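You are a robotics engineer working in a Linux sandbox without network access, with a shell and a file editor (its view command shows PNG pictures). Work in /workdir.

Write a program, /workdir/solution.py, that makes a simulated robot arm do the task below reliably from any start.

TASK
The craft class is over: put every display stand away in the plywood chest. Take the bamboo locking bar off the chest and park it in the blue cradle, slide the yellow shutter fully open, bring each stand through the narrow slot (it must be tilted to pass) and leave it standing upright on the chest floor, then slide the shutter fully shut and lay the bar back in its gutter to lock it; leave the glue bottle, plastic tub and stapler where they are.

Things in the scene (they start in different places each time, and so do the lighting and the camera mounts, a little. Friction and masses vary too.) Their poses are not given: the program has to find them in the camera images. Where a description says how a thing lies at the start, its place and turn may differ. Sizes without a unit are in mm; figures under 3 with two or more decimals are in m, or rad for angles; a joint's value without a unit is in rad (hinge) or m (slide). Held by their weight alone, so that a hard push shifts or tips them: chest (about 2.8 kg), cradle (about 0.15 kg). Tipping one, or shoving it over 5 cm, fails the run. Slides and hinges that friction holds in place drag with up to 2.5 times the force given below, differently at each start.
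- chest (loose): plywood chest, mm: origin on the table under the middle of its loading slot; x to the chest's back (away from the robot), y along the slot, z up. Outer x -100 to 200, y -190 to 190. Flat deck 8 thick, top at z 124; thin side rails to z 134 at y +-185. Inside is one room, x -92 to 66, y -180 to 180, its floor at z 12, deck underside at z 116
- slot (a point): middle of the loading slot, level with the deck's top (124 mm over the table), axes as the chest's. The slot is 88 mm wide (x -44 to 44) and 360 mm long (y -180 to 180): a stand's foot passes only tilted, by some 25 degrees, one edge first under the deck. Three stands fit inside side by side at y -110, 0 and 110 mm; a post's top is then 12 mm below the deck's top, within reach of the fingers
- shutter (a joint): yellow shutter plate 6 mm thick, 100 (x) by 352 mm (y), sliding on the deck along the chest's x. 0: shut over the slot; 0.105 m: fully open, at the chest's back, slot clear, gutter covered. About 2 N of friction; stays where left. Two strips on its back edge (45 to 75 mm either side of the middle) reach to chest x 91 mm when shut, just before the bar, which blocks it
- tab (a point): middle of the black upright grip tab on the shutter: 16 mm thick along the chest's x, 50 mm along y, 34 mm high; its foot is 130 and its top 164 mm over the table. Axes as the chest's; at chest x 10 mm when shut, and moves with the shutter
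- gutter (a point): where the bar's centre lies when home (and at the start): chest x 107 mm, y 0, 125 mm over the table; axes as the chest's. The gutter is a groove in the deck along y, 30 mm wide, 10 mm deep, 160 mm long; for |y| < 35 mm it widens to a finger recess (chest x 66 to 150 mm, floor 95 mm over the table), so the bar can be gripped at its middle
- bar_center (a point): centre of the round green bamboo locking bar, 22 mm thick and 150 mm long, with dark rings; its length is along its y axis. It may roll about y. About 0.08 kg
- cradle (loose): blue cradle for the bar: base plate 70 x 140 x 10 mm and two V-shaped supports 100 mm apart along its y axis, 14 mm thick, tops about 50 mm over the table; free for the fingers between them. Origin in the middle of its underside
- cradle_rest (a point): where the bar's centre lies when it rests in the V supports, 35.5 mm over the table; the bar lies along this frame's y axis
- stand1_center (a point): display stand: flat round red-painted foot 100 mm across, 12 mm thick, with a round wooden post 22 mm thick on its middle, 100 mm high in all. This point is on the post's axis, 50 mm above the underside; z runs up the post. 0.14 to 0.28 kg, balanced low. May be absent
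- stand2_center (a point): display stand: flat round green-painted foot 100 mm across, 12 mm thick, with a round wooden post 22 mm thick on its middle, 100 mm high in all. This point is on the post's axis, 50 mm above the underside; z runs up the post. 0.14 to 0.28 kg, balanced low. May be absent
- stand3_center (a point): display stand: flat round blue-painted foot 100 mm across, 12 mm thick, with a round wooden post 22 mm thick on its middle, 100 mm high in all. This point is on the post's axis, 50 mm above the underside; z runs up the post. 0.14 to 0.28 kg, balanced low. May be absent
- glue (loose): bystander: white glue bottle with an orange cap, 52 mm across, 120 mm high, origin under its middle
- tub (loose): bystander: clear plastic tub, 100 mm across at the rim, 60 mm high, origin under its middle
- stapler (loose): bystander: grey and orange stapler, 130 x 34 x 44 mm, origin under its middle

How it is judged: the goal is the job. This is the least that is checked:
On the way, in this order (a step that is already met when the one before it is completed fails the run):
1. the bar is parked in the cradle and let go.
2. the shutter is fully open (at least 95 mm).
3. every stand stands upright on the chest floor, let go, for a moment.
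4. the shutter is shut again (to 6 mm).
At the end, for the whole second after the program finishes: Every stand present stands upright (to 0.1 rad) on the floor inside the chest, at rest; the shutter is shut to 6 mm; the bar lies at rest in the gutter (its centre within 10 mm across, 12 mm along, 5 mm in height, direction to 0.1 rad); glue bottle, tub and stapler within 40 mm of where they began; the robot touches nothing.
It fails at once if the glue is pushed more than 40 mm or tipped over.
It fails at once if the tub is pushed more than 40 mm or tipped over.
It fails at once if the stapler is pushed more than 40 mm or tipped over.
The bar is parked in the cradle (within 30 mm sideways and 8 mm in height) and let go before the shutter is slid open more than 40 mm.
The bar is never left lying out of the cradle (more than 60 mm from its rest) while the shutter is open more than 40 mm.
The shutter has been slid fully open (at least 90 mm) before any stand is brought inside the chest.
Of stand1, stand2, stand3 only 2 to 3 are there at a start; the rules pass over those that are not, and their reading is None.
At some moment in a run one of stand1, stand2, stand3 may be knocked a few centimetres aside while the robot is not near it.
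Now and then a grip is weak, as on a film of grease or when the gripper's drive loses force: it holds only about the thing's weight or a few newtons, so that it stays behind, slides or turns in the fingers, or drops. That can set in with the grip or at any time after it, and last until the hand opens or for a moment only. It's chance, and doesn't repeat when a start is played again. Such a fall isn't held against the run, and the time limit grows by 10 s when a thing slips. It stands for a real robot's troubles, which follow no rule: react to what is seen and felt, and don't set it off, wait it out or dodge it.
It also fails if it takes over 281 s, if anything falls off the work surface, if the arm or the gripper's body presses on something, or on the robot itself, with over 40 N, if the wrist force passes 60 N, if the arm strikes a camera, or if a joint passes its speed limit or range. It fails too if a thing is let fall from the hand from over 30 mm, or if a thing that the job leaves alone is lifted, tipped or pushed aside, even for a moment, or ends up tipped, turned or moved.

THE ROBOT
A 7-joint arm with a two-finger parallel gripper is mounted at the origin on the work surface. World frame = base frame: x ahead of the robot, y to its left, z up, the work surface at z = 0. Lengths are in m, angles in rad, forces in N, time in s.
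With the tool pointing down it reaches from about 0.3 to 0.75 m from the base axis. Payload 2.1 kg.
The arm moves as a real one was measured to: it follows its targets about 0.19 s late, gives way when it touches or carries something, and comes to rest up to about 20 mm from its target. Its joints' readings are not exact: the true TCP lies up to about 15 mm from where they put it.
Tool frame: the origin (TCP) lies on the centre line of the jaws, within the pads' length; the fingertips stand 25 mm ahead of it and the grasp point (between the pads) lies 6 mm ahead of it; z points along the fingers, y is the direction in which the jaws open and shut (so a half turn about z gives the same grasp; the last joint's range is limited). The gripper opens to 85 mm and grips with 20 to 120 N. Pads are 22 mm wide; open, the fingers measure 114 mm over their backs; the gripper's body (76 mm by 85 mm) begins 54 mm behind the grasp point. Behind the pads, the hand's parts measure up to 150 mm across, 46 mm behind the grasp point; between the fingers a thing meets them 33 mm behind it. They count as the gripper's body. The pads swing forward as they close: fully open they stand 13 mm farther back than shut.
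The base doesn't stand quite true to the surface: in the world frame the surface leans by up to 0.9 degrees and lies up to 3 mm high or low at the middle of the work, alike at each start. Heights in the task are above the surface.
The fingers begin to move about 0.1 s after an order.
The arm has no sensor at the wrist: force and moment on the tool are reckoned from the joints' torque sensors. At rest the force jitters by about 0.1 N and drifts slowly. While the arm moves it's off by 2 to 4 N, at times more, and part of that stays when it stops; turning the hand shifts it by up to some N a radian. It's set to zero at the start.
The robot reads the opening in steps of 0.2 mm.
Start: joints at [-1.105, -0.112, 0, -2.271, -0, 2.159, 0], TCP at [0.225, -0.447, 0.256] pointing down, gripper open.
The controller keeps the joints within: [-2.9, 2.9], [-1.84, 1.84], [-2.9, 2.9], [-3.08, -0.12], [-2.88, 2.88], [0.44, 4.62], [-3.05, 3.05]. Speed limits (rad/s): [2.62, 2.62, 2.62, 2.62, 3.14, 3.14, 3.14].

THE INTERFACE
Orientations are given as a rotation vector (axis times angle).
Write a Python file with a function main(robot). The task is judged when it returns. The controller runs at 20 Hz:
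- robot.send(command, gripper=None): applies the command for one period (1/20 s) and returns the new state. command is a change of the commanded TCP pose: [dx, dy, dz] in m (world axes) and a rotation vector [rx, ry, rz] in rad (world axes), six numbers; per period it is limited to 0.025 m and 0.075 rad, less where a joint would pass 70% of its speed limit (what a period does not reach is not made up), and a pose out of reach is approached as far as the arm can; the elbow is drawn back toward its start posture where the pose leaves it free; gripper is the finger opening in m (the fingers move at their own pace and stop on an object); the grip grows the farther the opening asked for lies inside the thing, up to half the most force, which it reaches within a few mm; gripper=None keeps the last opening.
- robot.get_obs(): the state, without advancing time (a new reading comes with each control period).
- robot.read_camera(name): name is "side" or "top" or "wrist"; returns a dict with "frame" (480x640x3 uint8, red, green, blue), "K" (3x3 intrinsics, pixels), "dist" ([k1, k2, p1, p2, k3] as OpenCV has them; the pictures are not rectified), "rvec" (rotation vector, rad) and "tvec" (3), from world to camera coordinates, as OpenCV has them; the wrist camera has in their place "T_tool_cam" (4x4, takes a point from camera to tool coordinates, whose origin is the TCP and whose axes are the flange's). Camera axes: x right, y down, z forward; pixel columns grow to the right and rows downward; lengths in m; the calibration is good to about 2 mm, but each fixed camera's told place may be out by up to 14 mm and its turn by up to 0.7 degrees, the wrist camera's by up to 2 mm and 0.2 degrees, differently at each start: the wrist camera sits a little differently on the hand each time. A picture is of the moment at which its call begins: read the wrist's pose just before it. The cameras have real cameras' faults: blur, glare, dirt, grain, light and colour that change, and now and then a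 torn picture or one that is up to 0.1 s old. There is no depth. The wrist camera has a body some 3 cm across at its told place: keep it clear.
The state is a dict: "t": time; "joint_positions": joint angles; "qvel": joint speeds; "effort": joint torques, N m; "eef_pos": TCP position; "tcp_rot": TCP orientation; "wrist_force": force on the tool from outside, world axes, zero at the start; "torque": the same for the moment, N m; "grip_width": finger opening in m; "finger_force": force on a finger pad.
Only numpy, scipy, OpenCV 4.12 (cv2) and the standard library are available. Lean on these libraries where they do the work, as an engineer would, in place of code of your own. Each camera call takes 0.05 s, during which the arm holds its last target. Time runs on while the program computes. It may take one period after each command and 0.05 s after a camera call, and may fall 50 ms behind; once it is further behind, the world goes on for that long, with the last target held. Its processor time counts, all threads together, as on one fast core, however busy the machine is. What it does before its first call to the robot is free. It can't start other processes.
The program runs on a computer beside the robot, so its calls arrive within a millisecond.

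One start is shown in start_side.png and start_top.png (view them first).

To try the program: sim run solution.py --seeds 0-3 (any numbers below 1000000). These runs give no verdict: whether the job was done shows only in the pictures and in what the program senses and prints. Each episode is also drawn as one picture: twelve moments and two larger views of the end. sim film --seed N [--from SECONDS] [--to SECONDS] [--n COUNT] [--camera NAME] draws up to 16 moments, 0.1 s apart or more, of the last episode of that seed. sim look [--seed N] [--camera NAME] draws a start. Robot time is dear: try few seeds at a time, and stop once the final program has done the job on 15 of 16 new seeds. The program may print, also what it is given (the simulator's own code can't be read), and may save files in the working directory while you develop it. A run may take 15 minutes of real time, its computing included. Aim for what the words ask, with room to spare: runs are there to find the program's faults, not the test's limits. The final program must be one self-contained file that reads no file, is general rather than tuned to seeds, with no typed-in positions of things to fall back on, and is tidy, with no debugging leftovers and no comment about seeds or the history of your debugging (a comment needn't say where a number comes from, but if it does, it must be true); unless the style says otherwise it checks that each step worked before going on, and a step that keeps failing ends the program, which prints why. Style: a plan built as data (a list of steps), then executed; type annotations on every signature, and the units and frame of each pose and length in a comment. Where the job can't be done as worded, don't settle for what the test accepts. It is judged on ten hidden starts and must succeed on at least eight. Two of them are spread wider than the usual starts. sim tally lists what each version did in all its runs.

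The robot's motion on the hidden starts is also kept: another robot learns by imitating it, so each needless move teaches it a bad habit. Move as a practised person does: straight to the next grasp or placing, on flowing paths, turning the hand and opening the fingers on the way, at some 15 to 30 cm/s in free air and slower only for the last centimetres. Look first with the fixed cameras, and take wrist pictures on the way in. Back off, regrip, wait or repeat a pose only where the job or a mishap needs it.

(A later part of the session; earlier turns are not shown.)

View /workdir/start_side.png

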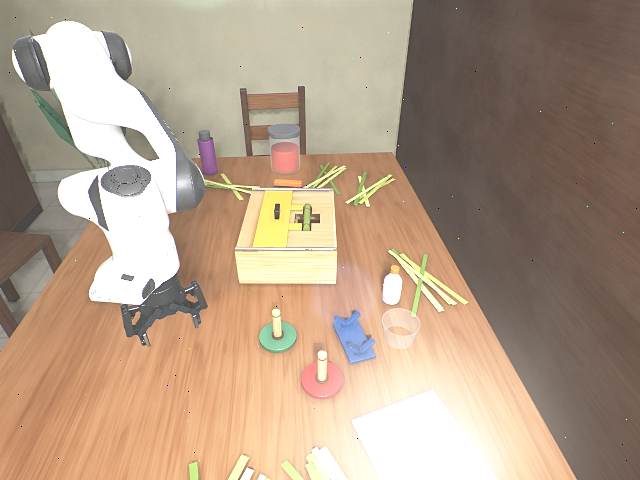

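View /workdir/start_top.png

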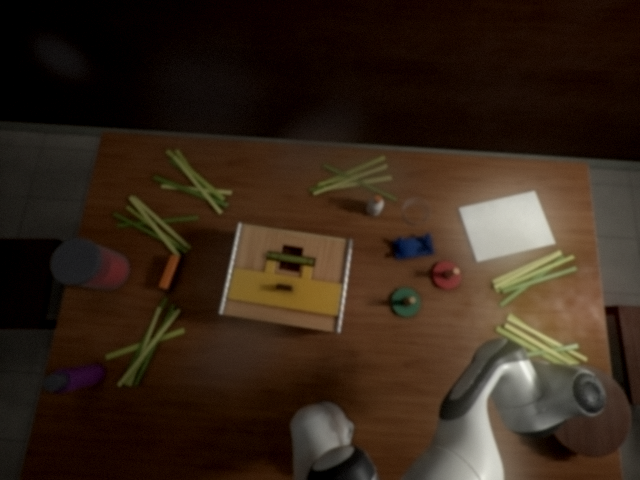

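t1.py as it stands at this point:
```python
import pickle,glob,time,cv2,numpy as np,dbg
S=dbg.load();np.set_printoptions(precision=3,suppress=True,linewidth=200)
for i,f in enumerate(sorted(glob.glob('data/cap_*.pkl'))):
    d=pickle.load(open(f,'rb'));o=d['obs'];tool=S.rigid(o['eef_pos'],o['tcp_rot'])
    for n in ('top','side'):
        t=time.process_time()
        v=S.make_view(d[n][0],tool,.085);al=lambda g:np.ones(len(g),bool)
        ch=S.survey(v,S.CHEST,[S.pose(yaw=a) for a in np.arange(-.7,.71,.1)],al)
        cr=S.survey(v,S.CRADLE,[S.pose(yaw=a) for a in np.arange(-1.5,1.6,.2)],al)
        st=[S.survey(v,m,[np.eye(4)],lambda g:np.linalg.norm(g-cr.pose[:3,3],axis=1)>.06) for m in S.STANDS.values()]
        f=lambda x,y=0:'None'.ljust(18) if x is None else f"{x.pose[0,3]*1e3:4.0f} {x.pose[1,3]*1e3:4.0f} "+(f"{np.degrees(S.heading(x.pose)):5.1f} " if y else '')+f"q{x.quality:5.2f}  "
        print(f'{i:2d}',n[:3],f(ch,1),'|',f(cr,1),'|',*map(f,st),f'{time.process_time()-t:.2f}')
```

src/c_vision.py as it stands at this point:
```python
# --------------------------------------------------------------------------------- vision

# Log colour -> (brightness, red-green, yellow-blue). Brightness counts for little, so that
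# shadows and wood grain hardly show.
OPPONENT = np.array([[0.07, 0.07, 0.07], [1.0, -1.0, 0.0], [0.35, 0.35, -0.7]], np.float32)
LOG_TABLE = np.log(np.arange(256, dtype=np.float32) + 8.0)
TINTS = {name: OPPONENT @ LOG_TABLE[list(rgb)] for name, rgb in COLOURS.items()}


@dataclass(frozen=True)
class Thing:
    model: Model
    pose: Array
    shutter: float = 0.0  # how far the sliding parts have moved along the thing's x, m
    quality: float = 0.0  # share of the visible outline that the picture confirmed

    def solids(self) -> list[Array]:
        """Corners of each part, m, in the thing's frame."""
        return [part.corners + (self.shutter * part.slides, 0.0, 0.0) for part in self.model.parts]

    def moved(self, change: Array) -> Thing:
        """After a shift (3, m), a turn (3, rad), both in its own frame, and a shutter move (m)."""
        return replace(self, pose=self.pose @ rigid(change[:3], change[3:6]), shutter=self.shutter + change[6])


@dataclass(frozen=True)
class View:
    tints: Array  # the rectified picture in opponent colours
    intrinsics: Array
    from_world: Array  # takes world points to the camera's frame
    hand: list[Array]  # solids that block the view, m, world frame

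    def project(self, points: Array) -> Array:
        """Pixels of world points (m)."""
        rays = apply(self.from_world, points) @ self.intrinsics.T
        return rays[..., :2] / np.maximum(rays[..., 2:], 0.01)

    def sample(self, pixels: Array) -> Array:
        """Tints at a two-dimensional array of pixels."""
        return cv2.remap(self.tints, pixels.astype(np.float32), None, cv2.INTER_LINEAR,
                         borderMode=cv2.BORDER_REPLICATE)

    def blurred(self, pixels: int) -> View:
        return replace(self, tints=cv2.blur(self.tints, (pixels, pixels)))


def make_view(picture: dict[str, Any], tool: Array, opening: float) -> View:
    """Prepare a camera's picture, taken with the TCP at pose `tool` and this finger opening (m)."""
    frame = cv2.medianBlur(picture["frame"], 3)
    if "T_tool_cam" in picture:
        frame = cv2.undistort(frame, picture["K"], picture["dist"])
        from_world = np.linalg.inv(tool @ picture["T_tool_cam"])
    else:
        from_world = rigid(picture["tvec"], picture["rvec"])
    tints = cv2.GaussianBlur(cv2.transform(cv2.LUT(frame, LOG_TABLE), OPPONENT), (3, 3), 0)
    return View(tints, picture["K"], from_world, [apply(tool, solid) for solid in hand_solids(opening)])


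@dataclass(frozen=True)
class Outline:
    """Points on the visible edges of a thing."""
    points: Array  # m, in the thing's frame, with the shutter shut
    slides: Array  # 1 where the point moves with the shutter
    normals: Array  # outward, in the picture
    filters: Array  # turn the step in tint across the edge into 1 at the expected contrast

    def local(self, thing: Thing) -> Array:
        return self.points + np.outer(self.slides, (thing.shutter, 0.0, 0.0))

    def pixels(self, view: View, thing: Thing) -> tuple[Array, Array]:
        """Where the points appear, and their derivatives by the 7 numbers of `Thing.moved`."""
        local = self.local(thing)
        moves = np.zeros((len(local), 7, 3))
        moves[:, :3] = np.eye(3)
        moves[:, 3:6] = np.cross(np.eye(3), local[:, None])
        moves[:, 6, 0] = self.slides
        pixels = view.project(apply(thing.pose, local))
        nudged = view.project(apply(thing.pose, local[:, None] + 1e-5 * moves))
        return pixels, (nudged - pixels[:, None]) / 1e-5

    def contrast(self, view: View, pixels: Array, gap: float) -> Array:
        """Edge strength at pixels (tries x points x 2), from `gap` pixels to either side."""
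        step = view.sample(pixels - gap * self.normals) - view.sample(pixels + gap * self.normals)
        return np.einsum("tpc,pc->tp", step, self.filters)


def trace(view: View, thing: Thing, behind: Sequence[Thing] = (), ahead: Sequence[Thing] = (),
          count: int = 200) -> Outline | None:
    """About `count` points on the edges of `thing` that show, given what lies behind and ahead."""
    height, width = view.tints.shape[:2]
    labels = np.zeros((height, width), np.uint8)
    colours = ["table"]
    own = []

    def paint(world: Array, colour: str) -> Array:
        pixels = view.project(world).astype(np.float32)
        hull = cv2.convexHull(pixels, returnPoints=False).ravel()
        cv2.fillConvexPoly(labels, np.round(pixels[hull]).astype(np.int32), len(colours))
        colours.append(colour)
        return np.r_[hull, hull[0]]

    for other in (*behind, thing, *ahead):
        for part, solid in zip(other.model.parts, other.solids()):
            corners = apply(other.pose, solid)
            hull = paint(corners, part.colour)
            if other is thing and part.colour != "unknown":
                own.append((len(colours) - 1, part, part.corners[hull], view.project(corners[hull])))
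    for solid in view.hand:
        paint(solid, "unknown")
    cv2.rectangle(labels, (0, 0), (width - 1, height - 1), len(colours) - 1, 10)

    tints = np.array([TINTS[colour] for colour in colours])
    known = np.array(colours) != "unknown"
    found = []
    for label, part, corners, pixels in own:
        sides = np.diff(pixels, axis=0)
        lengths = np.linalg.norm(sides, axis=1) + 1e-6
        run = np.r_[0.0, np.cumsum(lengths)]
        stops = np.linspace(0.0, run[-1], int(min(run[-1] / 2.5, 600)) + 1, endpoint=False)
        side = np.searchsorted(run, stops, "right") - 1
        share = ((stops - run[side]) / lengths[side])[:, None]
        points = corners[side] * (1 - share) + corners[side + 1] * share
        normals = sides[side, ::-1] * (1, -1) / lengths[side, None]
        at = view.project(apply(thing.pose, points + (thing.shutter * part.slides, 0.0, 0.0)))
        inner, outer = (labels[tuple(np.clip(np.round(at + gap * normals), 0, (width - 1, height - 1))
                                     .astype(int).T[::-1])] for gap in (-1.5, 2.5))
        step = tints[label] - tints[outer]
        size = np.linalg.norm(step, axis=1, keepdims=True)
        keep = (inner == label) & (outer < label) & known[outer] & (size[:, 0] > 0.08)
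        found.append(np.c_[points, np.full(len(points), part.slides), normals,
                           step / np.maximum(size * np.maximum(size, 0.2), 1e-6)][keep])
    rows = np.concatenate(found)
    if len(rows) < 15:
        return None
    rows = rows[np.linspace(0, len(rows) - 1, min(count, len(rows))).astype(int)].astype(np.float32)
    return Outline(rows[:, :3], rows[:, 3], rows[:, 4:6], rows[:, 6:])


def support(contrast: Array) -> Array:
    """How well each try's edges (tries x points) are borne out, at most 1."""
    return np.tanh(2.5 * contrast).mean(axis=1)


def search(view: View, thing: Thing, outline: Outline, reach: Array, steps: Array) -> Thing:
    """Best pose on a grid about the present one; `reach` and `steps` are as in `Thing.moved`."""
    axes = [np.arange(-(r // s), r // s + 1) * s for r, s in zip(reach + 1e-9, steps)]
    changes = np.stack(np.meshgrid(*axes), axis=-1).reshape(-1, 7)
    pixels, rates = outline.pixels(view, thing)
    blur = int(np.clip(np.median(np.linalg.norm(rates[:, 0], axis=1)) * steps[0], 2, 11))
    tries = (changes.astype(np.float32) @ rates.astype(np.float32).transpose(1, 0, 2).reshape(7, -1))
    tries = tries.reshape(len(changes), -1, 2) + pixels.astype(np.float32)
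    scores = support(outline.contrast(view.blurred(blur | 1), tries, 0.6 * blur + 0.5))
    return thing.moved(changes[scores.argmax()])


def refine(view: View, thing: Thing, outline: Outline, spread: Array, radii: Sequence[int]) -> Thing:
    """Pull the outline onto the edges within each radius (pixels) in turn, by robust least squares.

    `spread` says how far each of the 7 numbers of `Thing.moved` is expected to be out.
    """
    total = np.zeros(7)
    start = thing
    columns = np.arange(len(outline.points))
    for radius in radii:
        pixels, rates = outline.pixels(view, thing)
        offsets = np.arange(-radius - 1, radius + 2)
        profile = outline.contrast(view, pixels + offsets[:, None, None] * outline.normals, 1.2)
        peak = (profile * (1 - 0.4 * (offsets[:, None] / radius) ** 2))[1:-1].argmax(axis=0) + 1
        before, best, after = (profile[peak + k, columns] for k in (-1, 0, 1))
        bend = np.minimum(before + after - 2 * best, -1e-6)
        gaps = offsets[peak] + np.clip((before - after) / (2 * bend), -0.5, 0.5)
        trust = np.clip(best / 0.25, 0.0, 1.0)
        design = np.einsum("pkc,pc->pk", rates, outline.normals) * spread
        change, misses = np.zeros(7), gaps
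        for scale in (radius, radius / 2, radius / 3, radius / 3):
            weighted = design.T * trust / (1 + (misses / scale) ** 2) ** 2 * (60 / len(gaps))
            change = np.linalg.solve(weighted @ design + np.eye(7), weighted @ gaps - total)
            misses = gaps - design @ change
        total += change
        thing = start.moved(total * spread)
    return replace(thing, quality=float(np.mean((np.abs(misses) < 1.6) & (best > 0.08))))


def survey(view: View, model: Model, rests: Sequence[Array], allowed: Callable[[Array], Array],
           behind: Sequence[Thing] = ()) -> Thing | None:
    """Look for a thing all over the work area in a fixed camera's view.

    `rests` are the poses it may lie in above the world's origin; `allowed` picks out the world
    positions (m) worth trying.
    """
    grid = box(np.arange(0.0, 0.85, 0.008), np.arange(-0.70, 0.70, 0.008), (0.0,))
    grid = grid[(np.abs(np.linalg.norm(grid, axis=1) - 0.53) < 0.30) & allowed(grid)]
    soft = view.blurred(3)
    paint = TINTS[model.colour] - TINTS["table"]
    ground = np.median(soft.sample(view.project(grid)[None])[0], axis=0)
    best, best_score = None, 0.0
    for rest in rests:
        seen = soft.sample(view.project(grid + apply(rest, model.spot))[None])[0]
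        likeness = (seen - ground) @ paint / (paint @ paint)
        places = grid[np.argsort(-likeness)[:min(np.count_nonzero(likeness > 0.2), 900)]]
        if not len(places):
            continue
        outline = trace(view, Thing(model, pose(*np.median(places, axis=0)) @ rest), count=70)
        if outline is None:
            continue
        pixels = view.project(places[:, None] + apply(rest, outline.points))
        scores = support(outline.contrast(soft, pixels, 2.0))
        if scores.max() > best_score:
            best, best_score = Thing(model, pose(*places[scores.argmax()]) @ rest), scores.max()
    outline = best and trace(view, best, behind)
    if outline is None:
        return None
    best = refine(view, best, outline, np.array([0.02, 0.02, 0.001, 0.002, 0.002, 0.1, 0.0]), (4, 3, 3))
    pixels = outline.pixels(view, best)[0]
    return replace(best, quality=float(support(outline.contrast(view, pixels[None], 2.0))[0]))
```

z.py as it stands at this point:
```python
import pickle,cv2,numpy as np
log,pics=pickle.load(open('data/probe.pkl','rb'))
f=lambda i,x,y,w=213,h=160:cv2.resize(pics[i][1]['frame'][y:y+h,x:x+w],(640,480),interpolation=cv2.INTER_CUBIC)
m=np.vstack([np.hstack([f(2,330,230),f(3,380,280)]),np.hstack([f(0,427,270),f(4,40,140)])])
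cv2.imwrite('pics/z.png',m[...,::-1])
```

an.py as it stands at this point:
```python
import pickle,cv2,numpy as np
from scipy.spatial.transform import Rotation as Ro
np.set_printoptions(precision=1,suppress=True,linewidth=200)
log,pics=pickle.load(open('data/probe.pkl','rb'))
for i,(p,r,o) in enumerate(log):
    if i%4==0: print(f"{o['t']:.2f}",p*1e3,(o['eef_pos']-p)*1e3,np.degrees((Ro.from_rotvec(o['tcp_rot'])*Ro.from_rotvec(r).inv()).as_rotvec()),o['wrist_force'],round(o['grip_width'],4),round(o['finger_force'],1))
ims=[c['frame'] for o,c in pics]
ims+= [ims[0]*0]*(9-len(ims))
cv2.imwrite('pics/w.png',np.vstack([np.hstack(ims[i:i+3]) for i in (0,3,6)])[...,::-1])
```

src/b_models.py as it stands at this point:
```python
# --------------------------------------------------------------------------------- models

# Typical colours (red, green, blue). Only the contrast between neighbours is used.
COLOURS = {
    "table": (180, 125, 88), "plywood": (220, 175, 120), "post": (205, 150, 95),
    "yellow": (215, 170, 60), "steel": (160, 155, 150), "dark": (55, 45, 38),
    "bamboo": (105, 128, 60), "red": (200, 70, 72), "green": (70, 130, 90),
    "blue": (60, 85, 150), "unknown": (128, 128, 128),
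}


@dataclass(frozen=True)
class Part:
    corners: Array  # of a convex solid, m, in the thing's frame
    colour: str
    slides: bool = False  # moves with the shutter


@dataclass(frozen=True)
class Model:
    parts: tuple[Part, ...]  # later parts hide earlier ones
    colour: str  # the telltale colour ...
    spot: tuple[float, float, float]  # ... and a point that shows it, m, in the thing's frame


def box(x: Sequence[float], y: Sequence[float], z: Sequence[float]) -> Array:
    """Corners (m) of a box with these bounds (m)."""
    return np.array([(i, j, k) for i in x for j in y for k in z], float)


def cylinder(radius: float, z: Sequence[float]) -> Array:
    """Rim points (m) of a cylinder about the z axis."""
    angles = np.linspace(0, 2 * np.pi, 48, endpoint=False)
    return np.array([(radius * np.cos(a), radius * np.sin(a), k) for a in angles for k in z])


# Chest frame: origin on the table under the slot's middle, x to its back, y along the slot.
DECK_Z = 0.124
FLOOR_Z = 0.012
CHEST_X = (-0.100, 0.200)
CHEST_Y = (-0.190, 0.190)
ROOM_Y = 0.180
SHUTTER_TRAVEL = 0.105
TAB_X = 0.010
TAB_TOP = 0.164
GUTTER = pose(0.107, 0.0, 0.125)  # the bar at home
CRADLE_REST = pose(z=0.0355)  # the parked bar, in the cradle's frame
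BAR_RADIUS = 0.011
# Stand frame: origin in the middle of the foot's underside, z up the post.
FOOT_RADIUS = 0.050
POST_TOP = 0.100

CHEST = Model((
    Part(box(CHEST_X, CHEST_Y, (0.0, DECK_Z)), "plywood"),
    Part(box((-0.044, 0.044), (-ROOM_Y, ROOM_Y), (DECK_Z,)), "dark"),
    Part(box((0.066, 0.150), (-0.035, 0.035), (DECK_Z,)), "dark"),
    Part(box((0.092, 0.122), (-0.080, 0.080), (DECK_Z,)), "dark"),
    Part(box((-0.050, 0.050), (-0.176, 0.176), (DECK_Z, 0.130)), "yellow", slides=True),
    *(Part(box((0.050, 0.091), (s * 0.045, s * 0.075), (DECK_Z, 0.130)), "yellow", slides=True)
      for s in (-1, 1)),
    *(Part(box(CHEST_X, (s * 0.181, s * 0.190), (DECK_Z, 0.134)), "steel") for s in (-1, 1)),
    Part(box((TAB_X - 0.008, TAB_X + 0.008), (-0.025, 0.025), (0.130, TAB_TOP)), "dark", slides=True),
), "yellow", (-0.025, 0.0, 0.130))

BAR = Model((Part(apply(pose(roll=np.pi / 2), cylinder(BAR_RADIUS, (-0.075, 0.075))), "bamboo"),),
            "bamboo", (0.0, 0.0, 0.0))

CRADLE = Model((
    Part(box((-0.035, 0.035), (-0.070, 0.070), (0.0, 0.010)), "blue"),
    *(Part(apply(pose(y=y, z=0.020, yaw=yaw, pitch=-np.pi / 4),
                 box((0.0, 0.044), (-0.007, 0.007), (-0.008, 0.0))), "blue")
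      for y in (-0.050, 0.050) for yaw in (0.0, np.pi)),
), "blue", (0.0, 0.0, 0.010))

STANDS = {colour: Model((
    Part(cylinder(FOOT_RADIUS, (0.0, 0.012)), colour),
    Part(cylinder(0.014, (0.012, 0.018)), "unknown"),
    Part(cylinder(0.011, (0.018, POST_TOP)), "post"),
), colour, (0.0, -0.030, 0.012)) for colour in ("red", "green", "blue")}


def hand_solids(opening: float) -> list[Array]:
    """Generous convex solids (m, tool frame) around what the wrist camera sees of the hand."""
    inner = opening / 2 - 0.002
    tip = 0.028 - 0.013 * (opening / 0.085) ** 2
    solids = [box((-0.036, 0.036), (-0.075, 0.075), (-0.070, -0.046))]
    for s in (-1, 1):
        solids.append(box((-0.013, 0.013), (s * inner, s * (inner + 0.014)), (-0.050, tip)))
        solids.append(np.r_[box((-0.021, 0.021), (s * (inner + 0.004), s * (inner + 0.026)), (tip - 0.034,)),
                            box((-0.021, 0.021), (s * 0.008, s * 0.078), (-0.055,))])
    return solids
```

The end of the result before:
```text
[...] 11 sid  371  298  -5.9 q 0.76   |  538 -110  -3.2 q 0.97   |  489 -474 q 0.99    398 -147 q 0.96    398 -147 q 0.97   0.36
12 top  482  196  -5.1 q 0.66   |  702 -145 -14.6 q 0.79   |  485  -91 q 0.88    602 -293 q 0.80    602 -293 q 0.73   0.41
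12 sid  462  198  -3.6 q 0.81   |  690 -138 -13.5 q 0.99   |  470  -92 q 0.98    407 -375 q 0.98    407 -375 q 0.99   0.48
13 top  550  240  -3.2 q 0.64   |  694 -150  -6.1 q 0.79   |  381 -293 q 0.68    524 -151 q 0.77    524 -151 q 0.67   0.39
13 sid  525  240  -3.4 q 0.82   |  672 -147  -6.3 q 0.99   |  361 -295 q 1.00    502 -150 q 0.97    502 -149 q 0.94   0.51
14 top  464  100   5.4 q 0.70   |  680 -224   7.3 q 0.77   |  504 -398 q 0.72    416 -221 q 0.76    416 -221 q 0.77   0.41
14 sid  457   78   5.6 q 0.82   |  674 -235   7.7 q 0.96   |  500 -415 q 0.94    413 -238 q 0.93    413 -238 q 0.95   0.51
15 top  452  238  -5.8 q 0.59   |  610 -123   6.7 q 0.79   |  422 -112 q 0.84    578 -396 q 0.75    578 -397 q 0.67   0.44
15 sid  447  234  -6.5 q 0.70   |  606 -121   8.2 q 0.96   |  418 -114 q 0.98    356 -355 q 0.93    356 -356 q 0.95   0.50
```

```bash
cd /workdir; python3 - <<'E'
s=open('src/c_vision.py').read()
s=s.replace('''    paint = TINTS[model.colour] - TINTS["table"]
''','''    rivals = [colour for colour in ("red", "green", "blue") if colour != model.colour]
    paints = np.array([TINTS[colour] - TINTS["table"] for colour in (model.colour, *rivals)])
    paints /= np.linalg.norm(paints, axis=1, keepdims=True)
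''')
s=s.replace('''        likeness = (seen - ground) @ paint / (paint @ paint)
        places = grid[np.argsort(-likeness)[:min(np.count_nonzero(likeness > 0.2), 900)]]
''','''        likeness = (seen - ground) @ paints.T
        places = grid[(likeness.argmax(axis=1) == 0) & (likeness[:, 0] > 0.1)]
''')
open('src/c_vision.py','w').write(s)
E
OMP_NUM_THREADS=1 python3 t1.py
cat > t2.py <<'E'
import pickle,glob,time,cv2,numpy as np,dbg
S=dbg.load();np.set_printoptions(precision=1,suppress=True,linewidth=200)
log,pics=pickle.load(open('data/probe.pkl','rb'))
ch=S.Thing(S.CHEST,S.pose(.552,.162,0,-.085));cr=S.Thing(S.CRADLE,S.pose(.644,-.2));g=S.Thing(S.STANDS['green'],S.pose(.513,-.18));r=S.Thing(S.STANDS['red'],S.pose(.38,-.375))
ims=[]
for i,th in ((0,ch),(1,ch),(2,cr),(3,cr),(2,g),(3,g),(4,r),(5,r),(6,ch)):
    o,c=pics[i];t=time.process_time();v=S.make_view(c,S.rigid(o['eef_pos'],o['tcp_rot']),o['grip_width']);t1=time.process_time()
    ah=[S.Thing(S.BAR,ch.pose@S.GUTTER)] if th is ch else []
    ol=S.trace(v,th,ahead=ah,count=80)
    th1=S.search(v,th,ol,np.array([.04,.04,.012,0,0,0,0]),np.array([.005,.005,.012,1,1,1,1]));t2=time.process_time()
    for rad in ((12,8),(5,3)):
        ah=[S.Thing(S.BAR,th1.pose@S.GUTTER)] if th is ch else []
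        th1=S.refine(v,th1,S.trace(v,th1,ahead=ah),np.array([.01,.01,.01,.01,.01,.05*(th.model is not g.model and th.model is not r.model),0]),rad)
    x=S.coordinates(th1.pose);print(i,x[:3]*1e3,np.degrees(x[3:]),round(th1.quality,2),np.diff([t,t1,t2,time.process_time()])*1e3)
    im=cv2.undistort(c['frame'],c['K'],c['dist']);dbg.draw(S,im,v,th1,ahead=ah)
    for h in v.hand: cv2.polylines(im,[cv2.convexHull(v.project(h).astype('i4'))],True,(0,255,255))
    ims.append(im)
cv2.imwrite('pics/w.png',np.vstack([np.hstack(ims[i:i+3]) for i in (0,3,6)])[...,::-1])
E
OMP_NUM_THREADS=1 python3 t2.py
```

View /workdir/pics/w.png

```text
 0 top  428  232  -5.9 q 0.59   |  634 -222   5.6 q 0.79   |  399  530 q 0.24    422 -408 q 0.65    610 -375 q 0.70   0.92
 0 sid  413  231  -6.6 q 0.75   |  622 -217   9.2 q 0.91   |  750   40 q 0.25    411 -403 q 0.93    597 -369 q 0.97   0.74
 1 top  503  254   7.4 q 0.66   |  589 -172   6.9 q 0.83   |  396  618 q 0.18    588 -331 q 0.79    441 -365 q 0.84   0.62
 1 sid  513  224   5.8 q 0.71   |  600 -197   5.8 q 0.94   |   54  472 q 0.31    599 -356 q 0.92    451 -390 q 0.97   0.52
 2 top  388  257   1.3 q 0.62   |  538 -109  -5.3 q 0.81   |  450 -417 q 0.55    365 -243 q 0.74    633 -327 q 0.80   0.83
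 2 sid  398  250   1.4 q 0.59   |  543 -102  -3.9 q 0.97   |  454 -406 q 0.97    371 -233 q 0.92    635 -313 q 0.98   0.95
 3 top  477  173  -6.2 q 0.64   |  695 -133  11.3 q 0.79   |  386 -220 q 0.92    528 -433 q 0.60    536 -167 q 0.83   0.92
 3 sid  474  172  -5.5 q 0.63   |  698 -129  12.1 q 0.95   |  390 -228 q 1.00    534 -434 q 0.89    540 -170 q 0.97   0.96
 4 top  465  107  -3.7 q 0.65   |  592 -279   3.8 q 0.76   |  429 -311 q 0.74    489 -435 q 0.71    416 -179 q 0.80   0.65
 4 sid  458  124  -2.4 q 0.79   |  593 -265   4.8 q 0.97   |  429 -307 q 0.98    491 -427 q 0.93    412 -170 q 0.92   0.62
 5 top  563  147  -5.4 q 0.66   |  645 -216  -0.6 q 0.85   |  379 -380 q 0.64    513 -182 q 0.80    480 -491 q 0.73   1.40
 5 sid  552  162  -4.9 q 0.77   |  644 -198   2.1 q 0.97   |  381 -371 q 0.99    510 -166 q 0.93    479 -473 q 0.95   0.86
 6 top  442  252  -1.2 q 0.66   |  580 -217 -11.2 q 0.79   |  432 -352 q 0.77    307  570 q 0.27    563 -398 q 0.79   0.96
 6 sid  457  269  -1.7 q 0.75   |  590 -190 -12.9 q 0.99   |  440 -333 q 0.98    178  657 q 0.46    569 -373 q 0.97   0.61
 7 top  520  232  -3.3 q 0.62   |  625 -186  -6.7 q 0.78   |  794  -39 q 0.23    469 -231 q 0.70    551 -395 q 0.69   0.72
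 7 sid  506  245  -3.1 q 0.67   |  616 -167  -5.6 q 0.95   |  364  641 q 0.41    459 -215 q 0.87    541 -379 q 0.93   0.40
 8 top  476  213   3.6 q 0.62   |  609 -175  -1.9 q 0.71   |  478 -270 q 0.62    624 -336 q 0.63    428 -423 q 0.63   0.40
 8 sid  444  215   4.3 q 0.73   |  584 -168  -0.3 q 0.95   |  458 -269 q 0.98    600 -329 q 0.92    407 -418 q 0.92   0.36
 9 top  475  236   3.7 q 0.67   |  646 -284  -6.7 q 0.87   |  411 -172 q 0.96    518 -404 q 0.79    518 -405 q 0.73   0.77
 9 sid  468  222   4.0 q 0.85   |  643 -285  -7.8 q 0.96   |  409 -177 q 0.99    515 -403 q 0.90    515 -403 q 0.84   0.32
10 top  530  166  -5.0 q 0.61   |  600 -141   8.0 q 0.80   |  503  608 q 0.23    419 -294 q 0.71    554 -332 q 0.77   0.39
10 sid  522  193  -4.5 q 0.75   |  601 -113   9.6 q 0.96   |  485  687 q 0.46    416 -270 q 0.68    554 -308 q 0.95   0.45
11 top  360  283  -5.9 q 0.55   |  523 -122  -3.4 q 0.51   |  167  535 q 0.14    150  646 q 0.18    384 -157 q 0.53   0.51
11 sid  372  299  -6.0 q 0.76   |  538 -110  -3.2 q 0.97   |  489 -474 q 0.99    401 -337 q 0.90    398 -147 q 0.97   0.42
12 top  482  196  -5.1 q 0.66   |  702 -145 -14.9 q 0.80   |  485  -91 q 0.88    602 -293 q 0.80    416 -377 q 0.76   0.63
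12 sid  462  198  -3.6 q 0.81   |  690 -138 -13.5 q 0.99   |  470  -92 q 0.98    592 -287 q 0.98    407 -375 q 0.99   0.70
13 top  550  240  -3.2 q 0.64   |  694 -150  -6.2 q 0.79   |  381 -293 q 0.68    524 -151 q 0.77    645 -535 q 0.20   0.53
13 sid  525  240  -3.4 q 0.82   |  672 -147  -6.3 q 0.99   |  361 -295 q 1.00    502 -150 q 0.97    687  -92 q 0.44   0.52
14 top  464  100   5.4 q 0.70   |  680 -224   7.3 q 0.77   |  504 -398 q 0.72    552 -218 q 0.70    416 -221 q 0.77   0.46
14 sid  457   78   5.6 q 0.82   |  674 -235   7.7 q 0.96   |  500 -415 q 0.94    546 -233 q 0.90    413 -238 q 0.95   0.44
15 top  452  238  -5.8 q 0.59   |  610 -123   6.7 q 0.79   |  422 -112 q 0.84    578 -396 q 0.75    360 -359 q 0.66   0.66
15 sid  447  234  -6.5 q 0.70   |  606 -121   8.2 q 0.96   |  418 -114 q 0.98    572 -394 q 0.89    356 -356 q 0.95   0.58
0 [554.3 146.1  10.2] [-5.1 -0.9 -0.1] 0.77 [ 8.4 10.1  8.7]
1 [553.  148.2   7.9] [-5.  -1.1  0.4] 0.84 [4.5 7.2 7.8]
2 [ 647.5 -224.4    5. ] [ 3.2 -1.1 -0.6] 0.97 [5.7 6.2 4.4]
3 [ 643.5 -220.8    8.6] [ 1.4 -0.1 -0.1] 0.98 [4.1 7.6 5.4]
2 [ 510.2 -190.1    5.5] [ 0.  -2.  -0.3] 0.99 [5.  4.5 3.2]
3 [ 512.  -180.9   18.6] [-0. -0.  0.] 0.0 [6.  5.6 3.3]
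4 [ 381.8 -392.7   12.1] [0.  0.6 0.5] 0.72 [5.9 7.5 4.4]
5 [ 381.9 -390.9   10.1] [-0.  -0.4  0.2] 0.76 [6.8 5.8 4.2]
6 [576.2 161.1   1.2] [-5.1 -0.6  0.3] 0.88 [4.9 6.8 7.7]
```

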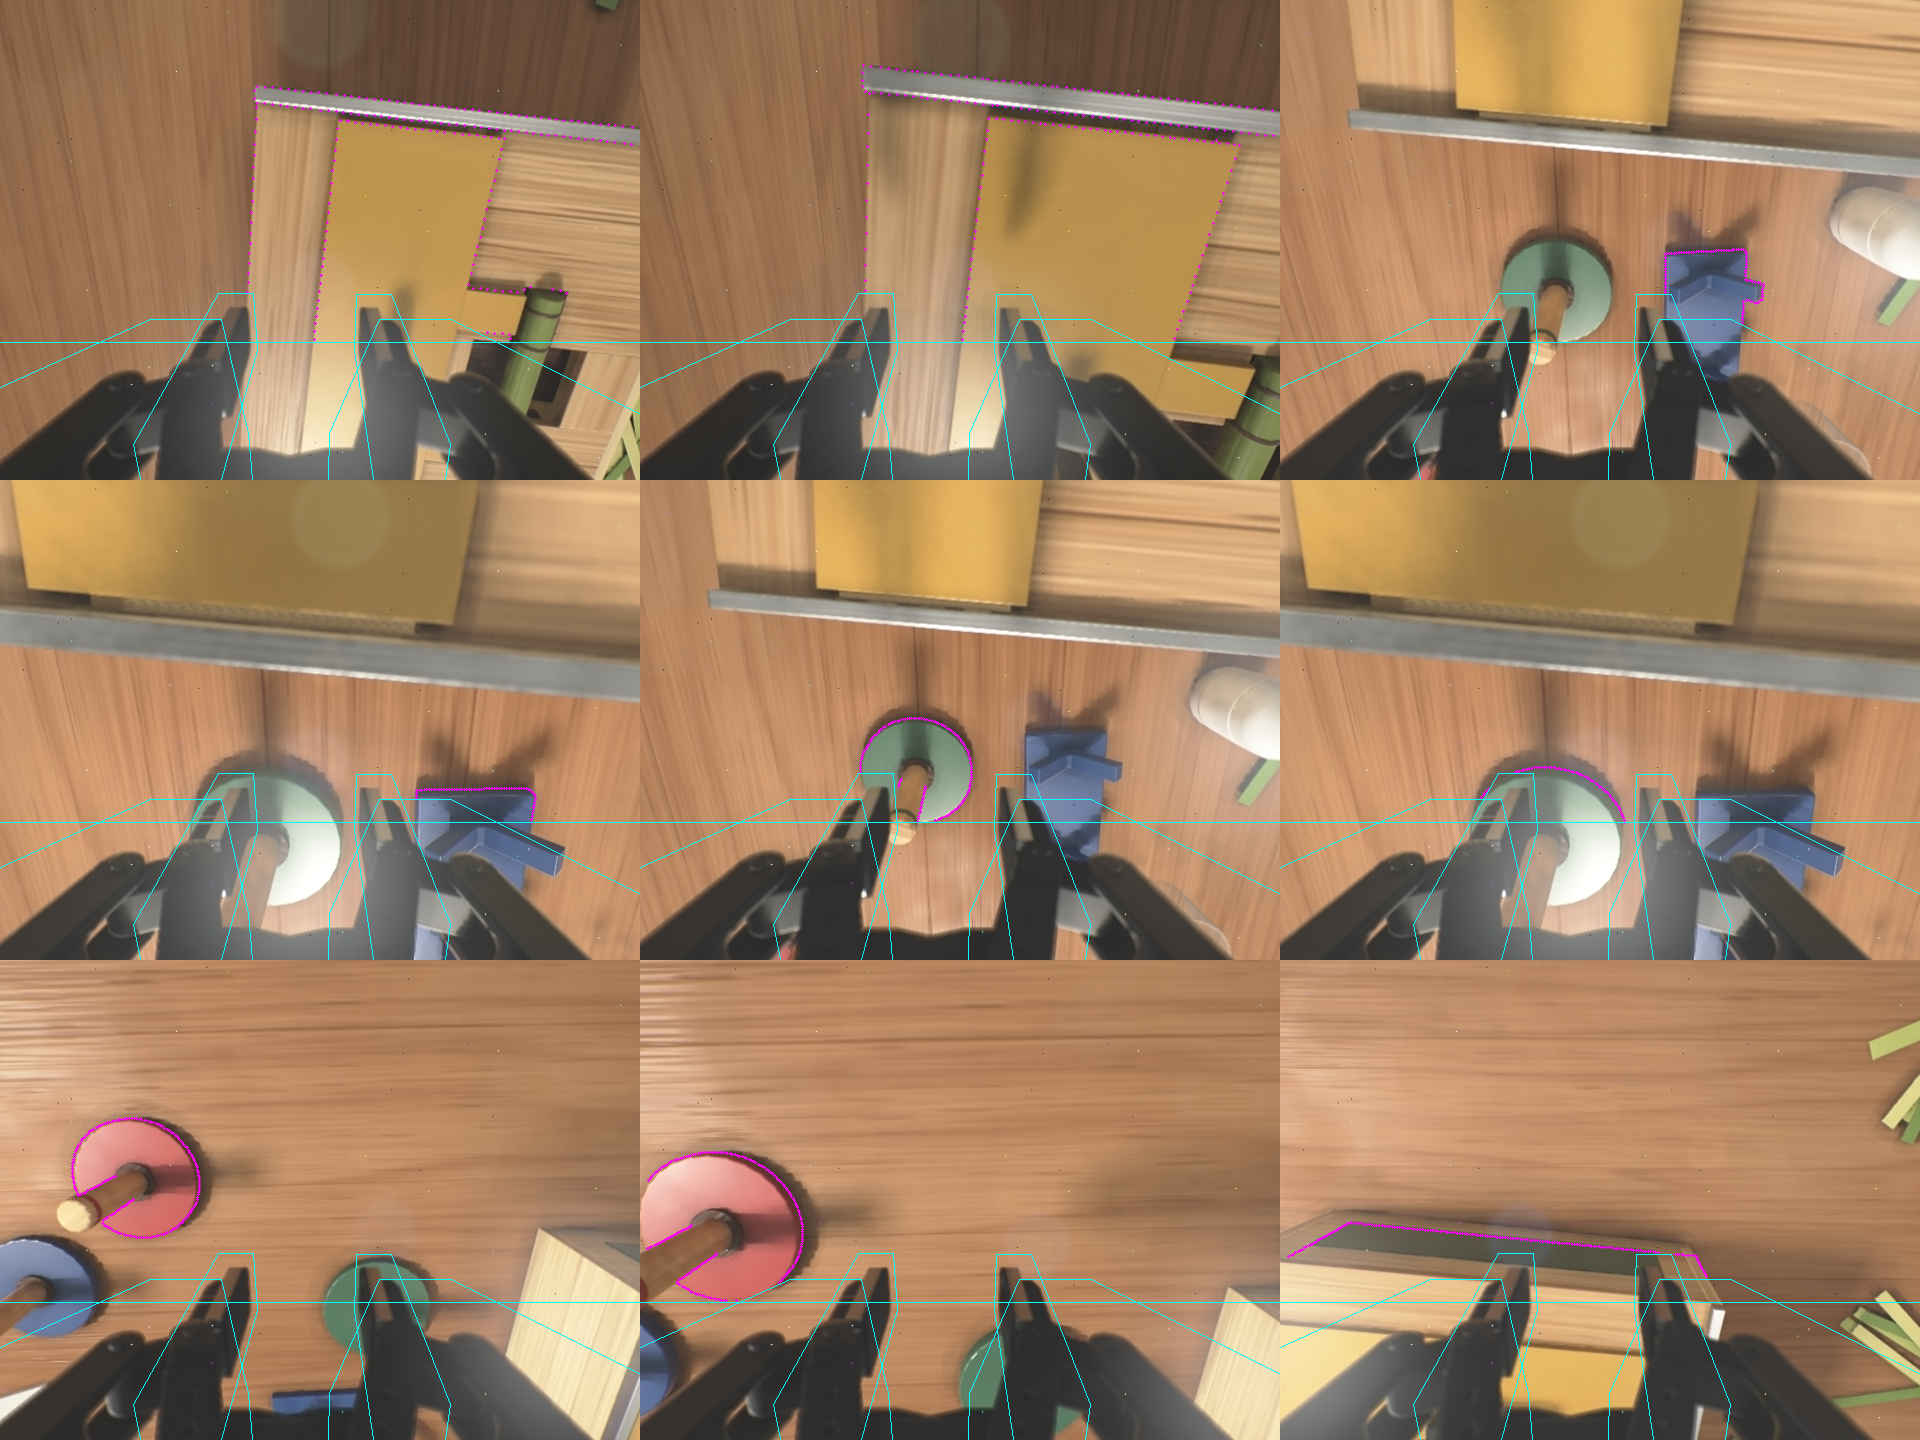

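```bash
cd /workdir; python3 - <<'E'
s=open('src/b_models.py').read()
i=s.index('def hand_solids')
s=s[:i]+'''def hand_solids(opening: float) -> list[Array]:
    """Convex solids (m, tool frame) around what the wrist camera sees of the hand at this opening (m)."""
    inner = opening / 2 - 0.002
    tip = 0.026 - 0.013 * (opening / 0.085) ** 2
    solids = [box((-0.018, 0.018), (-0.075, 0.075), (-0.070, -0.052))]
    for s in (-1, 1):
        solids.append(np.r_[box((-0.009, 0.009), (s * inner, s * (inner + 0.013)), (tip,)),
                            box((-0.014, 0.014), (s * inner, s * (inner + 0.020)), (tip - 0.032, -0.052))])
        solids.append(np.r_[box((-0.018, 0.018), (s * inner, s * (inner + 0.030)), (tip - 0.046,)),
                            box((-0.018, 0.018), (s * inner, s * 0.075), (-0.052,))])
    return solids


'''
s=s.replace('''    Part(box(CHEST_X, CHEST_Y, (0.0, DECK_Z)), "plywood"),
''','''    Part(box(CHEST_X, CHEST_Y, (0.0, DECK_Z)), "unknown"),
    Part(box(CHEST_X, CHEST_Y, (DECK_Z,)), "plywood"),
''')
s=s.replace('''    colour: str  # the telltale colour ...
    spot: tuple[float, float, float]  # ... and a point that shows it, m, in the thing's frame
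''','''    colour: str  # the telltale colour ...
    height: float  # ... and how far above the origin it shows, m
''')
s=s.replace('(-0.025, 0.0, 0.130))','0.130)').replace('"bamboo", (0.0, 0.0, 0.0))','"bamboo", 0.0)').replace('(0.0, 0.0, 0.010))','0.010)').replace('(0.0, -0.030, 0.012))','0.012)')
open('src/b_models.py','w').write(s)
s=open('src/c_vision.py').read()
s=s.replace('''    def contrast(self, view: View, pixels: Array, gap: float) -> Array:
        """Edge strength at pixels (tries x points x 2), from `gap` pixels to either side."""
        step = view.sample(pixels - gap * self.normals) - view.sample(pixels + gap * self.normals)
        return np.einsum("tpc,pc->tp", step, self.filters)
''','''    def steps(self, view: View, pixels: Array, gap: float) -> Array:
        """Tint `gap` pixels inside less tint as far outside, at pixels (tries x points x 2)."""
        return view.sample(pixels - gap * self.normals) - view.sample(pixels + gap * self.normals)

    def contrast(self, view: View, pixels: Array, gap: float) -> Array:
        """Edge strength at those pixels."""
        return np.einsum("tpc,pc->tp", self.steps(view, pixels, gap), self.filters)
''')
i=s.index('def survey')
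s=s[:i]+'''def survey(view: View, model: Model, rests: Sequence[Array], allowed: Callable[[Array], Array]) -> Thing | None:
    """Look for a thing all over the work area in a fixed camera's view.

    `rests` are the poses it may lie in above the world's origin, all at one height; `allowed`
    picks out the points on the table (m, world frame) worth trying.
    """
    rivals = {"red", "green", "blue", "yellow"} - {model.colour, "green" if model is BAR else ""}
    paints = np.array([TINTS[colour] - TINTS["table"] for colour in (model.colour, *rivals)])
    paints /= np.linalg.norm(paints, axis=1, keepdims=True)
    grid = np.stack(np.meshgrid(np.arange(0.0, 0.85, 0.008), np.arange(-0.70, 0.70, 0.008), 0.0), -1)[:, :, 0]
    soft = view.blurred(3)
    seen = soft.sample(view.project(grid + apply(rests[0], (0.0, 0.0, model.height))))
    likeness = (seen - np.median(seen[::4, ::4], axis=(0, 1))) @ paints.T
    painted = (likeness.argmax(axis=2) == 0) & (likeness[..., 0] > 0.1)
    places = grid[cv2.dilate(painted.astype(np.uint8), np.ones((3, 3))) > 0]
    places = places[(np.abs(np.linalg.norm(places, axis=1) - 0.53) < 0.30) & allowed(places)]
    if not len(places):
        return None
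    best, best_score = None, 0.0
    for rest in rests:
        outline = trace(view, Thing(model, pose(*np.median(places, axis=0)) @ rest), count=60)
        if outline is None:
            continue
        pixels = view.project(places[:, None] + apply(rest, outline.points))
        steps = outline.steps(soft, pixels, 2.0)
        hue = steps[:, outline.filters @ paints[0] > 0].sum(axis=1) @ paints.T
        scores = support(np.einsum("tpc,pc->tp", steps, outline.filters)) * (hue.argmax(axis=1) == 0)
        if scores.max() > best_score:
            best, best_score = Thing(model, pose(*places[scores.argmax()]) @ rest), scores.max()
    outline = best and trace(view, best)
    if outline is None:
        return None
    best = refine(view, best, outline, np.array([0.02, 0.02, 0.001, 0.002, 0.002, 0.1, 0.0]), (4, 3, 3))
    pixels = outline.pixels(view, best)[0]
    return replace(best, quality=float(support(outline.contrast(view, pixels[None], 2.0))[0]))


'''
open('src/c_vision.py','w').write(s)
E
OMP_NUM_THREADS=1 python3 t1.py;OMP_NUM_THREADS=1 python3 t2.py
```

View /workdir/pics/w.png

```text
 0 top  429  232  -6.1 q 0.60   |  634 -222   5.6 q 0.79   |  787  -50 q 0.22    422 -408 q 0.64    610 -375 q 0.70   1.05
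 0 sid  414  230  -6.6 q 0.73   |  622 -217   9.2 q 0.91   |  764    3 q 0.19    411 -403 q 0.93    597 -369 q 0.97   0.58
 1 top  504  253   6.6 q 0.61   |  589 -172   6.9 q 0.83   |  396  618 q 0.18    588 -331 q 0.79    441 -365 q 0.84   0.53
 1 sid  512  222   6.3 q 0.61   |  600 -197   5.8 q 0.94   |   54  472 q 0.31    599 -356 q 0.92    451 -390 q 0.97   0.51
 2 top  388  257   1.4 q 0.61   |  538 -109  -5.3 q 0.81   |  450 -417 q 0.55    365 -243 q 0.74    633 -327 q 0.80   1.04
 2 sid  399  244   1.2 q 0.55   |  543 -102  -3.9 q 0.97   |  454 -406 q 0.97    371 -233 q 0.92    635 -313 q 0.98   1.30
 3 top  476  174  -6.3 q 0.57   |  695 -133  11.3 q 0.79   |  386 -220 q 0.92    528 -433 q 0.60    536 -167 q 0.83   1.16
 3 sid  474  171  -5.5 q 0.66   |  698 -129  12.1 q 0.95   |  390 -228 q 1.00    535 -434 q 0.85    540 -170 q 0.97   1.34
 4 top  464  107  -3.7 q 0.63   |  592 -279   3.8 q 0.76   |  429 -311 q 0.74    489 -435 q 0.71    416 -179 q 0.80   0.47
 4 sid  458  124  -2.3 q 0.72   |  593 -265   4.8 q 0.97   |  429 -307 q 0.98    491 -427 q 0.93    412 -170 q 0.92   0.73
 5 top  557  148  -3.8 q 0.53   |  645 -216  -0.6 q 0.85   |  379 -380 q 0.64    513 -182 q 0.80    480 -491 q 0.73   1.52
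 5 sid  552  165  -5.1 q 0.80   |  644 -198   2.1 q 0.97   |  381 -371 q 0.99    510 -166 q 0.93    479 -473 q 0.95   0.98
 6 top  444  252  -0.9 q 0.66   |  581 -217 -10.7 q 0.76   |  432 -352 q 0.74    604  268 q 0.26    563 -398 q 0.79   1.22
 6 sid  457  269  -2.0 q 0.75   |  590 -190 -12.7 q 0.99   |  440 -333 q 0.98    174  658 q 0.50    569 -373 q 0.97   1.07
 7 top  520  232  -3.5 q 0.57   |  625 -186  -6.7 q 0.78   |  611  511 q 0.27    469 -231 q 0.70    551 -395 q 0.69   1.06
 7 sid  506  243  -3.0 q 0.66   |  616 -167  -5.6 q 0.95   |  364  641 q 0.41    459 -215 q 0.87    541 -379 q 0.93   0.71
 8 top  476  212   3.6 q 0.58   |  609 -175  -1.9 q 0.71   |  478 -270 q 0.62    624 -336 q 0.63    428 -423 q 0.63   0.90
 8 sid  445  214   4.4 q 0.75   |  584 -167  -0.3 q 0.95   |  458 -269 q 0.98    600 -329 q 0.91    407 -418 q 0.92   0.81
 9 top  475  236   3.7 q 0.65   |  646 -284  -6.7 q 0.87   |  411 -172 q 0.96    518 -404 q 0.79    646 -363 q 0.27   1.39
 9 sid  469  219   3.8 q 0.84   |  643 -285  -7.8 q 0.96   |  409 -177 q 0.99    515 -403 q 0.90     31  432 q 0.32   0.61
10 top  530  166  -5.2 q 0.57   |  600 -141   8.0 q 0.80   |  503  608 q 0.22    419 -294 q 0.71    554 -332 q 0.77   0.53
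10 sid  522  196  -4.6 q 0.76   |  601 -113   9.6 q 0.96   |  485  687 q 0.46    157  687 q 0.42    554 -308 q 0.95   0.60
11 top  360  283  -5.9 q 0.55   |  523 -122  -3.4 q 0.51   |  233  683 q 0.16    150  646 q 0.18    384 -157 q 0.53   0.72
11 sid  372  299  -5.7 q 0.74   |  538 -110  -3.2 q 0.97   |  489 -474 q 0.99    401 -337 q 0.90    398 -147 q 0.97   0.56
12 top  474  196  -4.8 q 0.55   |  702 -145 -14.9 q 0.80   |  485  -91 q 0.88    602 -293 q 0.80    416 -377 q 0.76   1.00
12 sid  463  198  -3.7 q 0.80   |  690 -138 -13.5 q 0.99   |  470  -92 q 0.98    592 -287 q 0.98    407 -375 q 0.99   1.14
13 top  550  240  -3.3 q 0.59   |  694 -150  -6.2 q 0.79   |  381 -293 q 0.68    524 -151 q 0.77    681 -221 q 0.26   0.90
13 sid  525  241  -3.3 q 0.78   |  672 -147  -6.3 q 0.99   |  361 -295 q 1.00    502 -150 q 0.96    687  -92 q 0.44   1.12
14 top  460   99   6.1 q 0.68   |  680 -224   7.3 q 0.77   |  504 -398 q 0.72    552 -218 q 0.70    416 -221 q 0.77   0.89
14 sid  457   74   5.6 q 0.80   |  674 -235   7.7 q 0.96   |  500 -415 q 0.94    546 -233 q 0.90    413 -238 q 0.95   0.64
15 top  451  238  -6.0 q 0.58   |  610 -123   6.7 q 0.79   |  422 -112 q 0.84    578 -396 q 0.75    360 -359 q 0.66   0.75
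15 sid  447  230  -6.4 q 0.63   |  606 -121   8.2 q 0.96   |  418 -114 q 0.98    572 -394 q 0.89    356 -356 q 0.95   0.66
0 [555.4 145.2  10.5] [-5.1 -1.6 -0.5] 0.72 [13.9 19.1 15. ]
1 [554.5 146.3  10. ] [-5.1 -2.4 -0.3] 0.88 [ 8.2 13.9 13.3]
2 [ 647.  -224.2    5.3] [ 2.7 -0.8 -0.5] 0.96 [8.8 8.3 7.9]
3 [ 648.8 -225.5    0.3] [ 2.  -1.4 -0.4] 0.93 [ 6.9 10.2  7.3]
2 [ 510.2 -190.4    4.8] [ 0.  -2.1 -0.3] 0.99 [7.2 7.9 6.2]
3 [ 509.1 -186.8    6.9] [ 0.  -1.  -0.3] 0.46 [7.3 7.2 6.5]
4 [ 381.8 -392.7   12.1] [0.  0.6 0.5] 0.72 [6.3 9.8 6.8]
5 [ 381.8 -390.8   10.2] [-0.  -0.3  0.3] 0.78 [7.4 7.9 7.2]
6 [573.2 158.6 -10.5] [-4.2  0.  -0. ] 0.82 [ 7.4 10.3 10.9]
```

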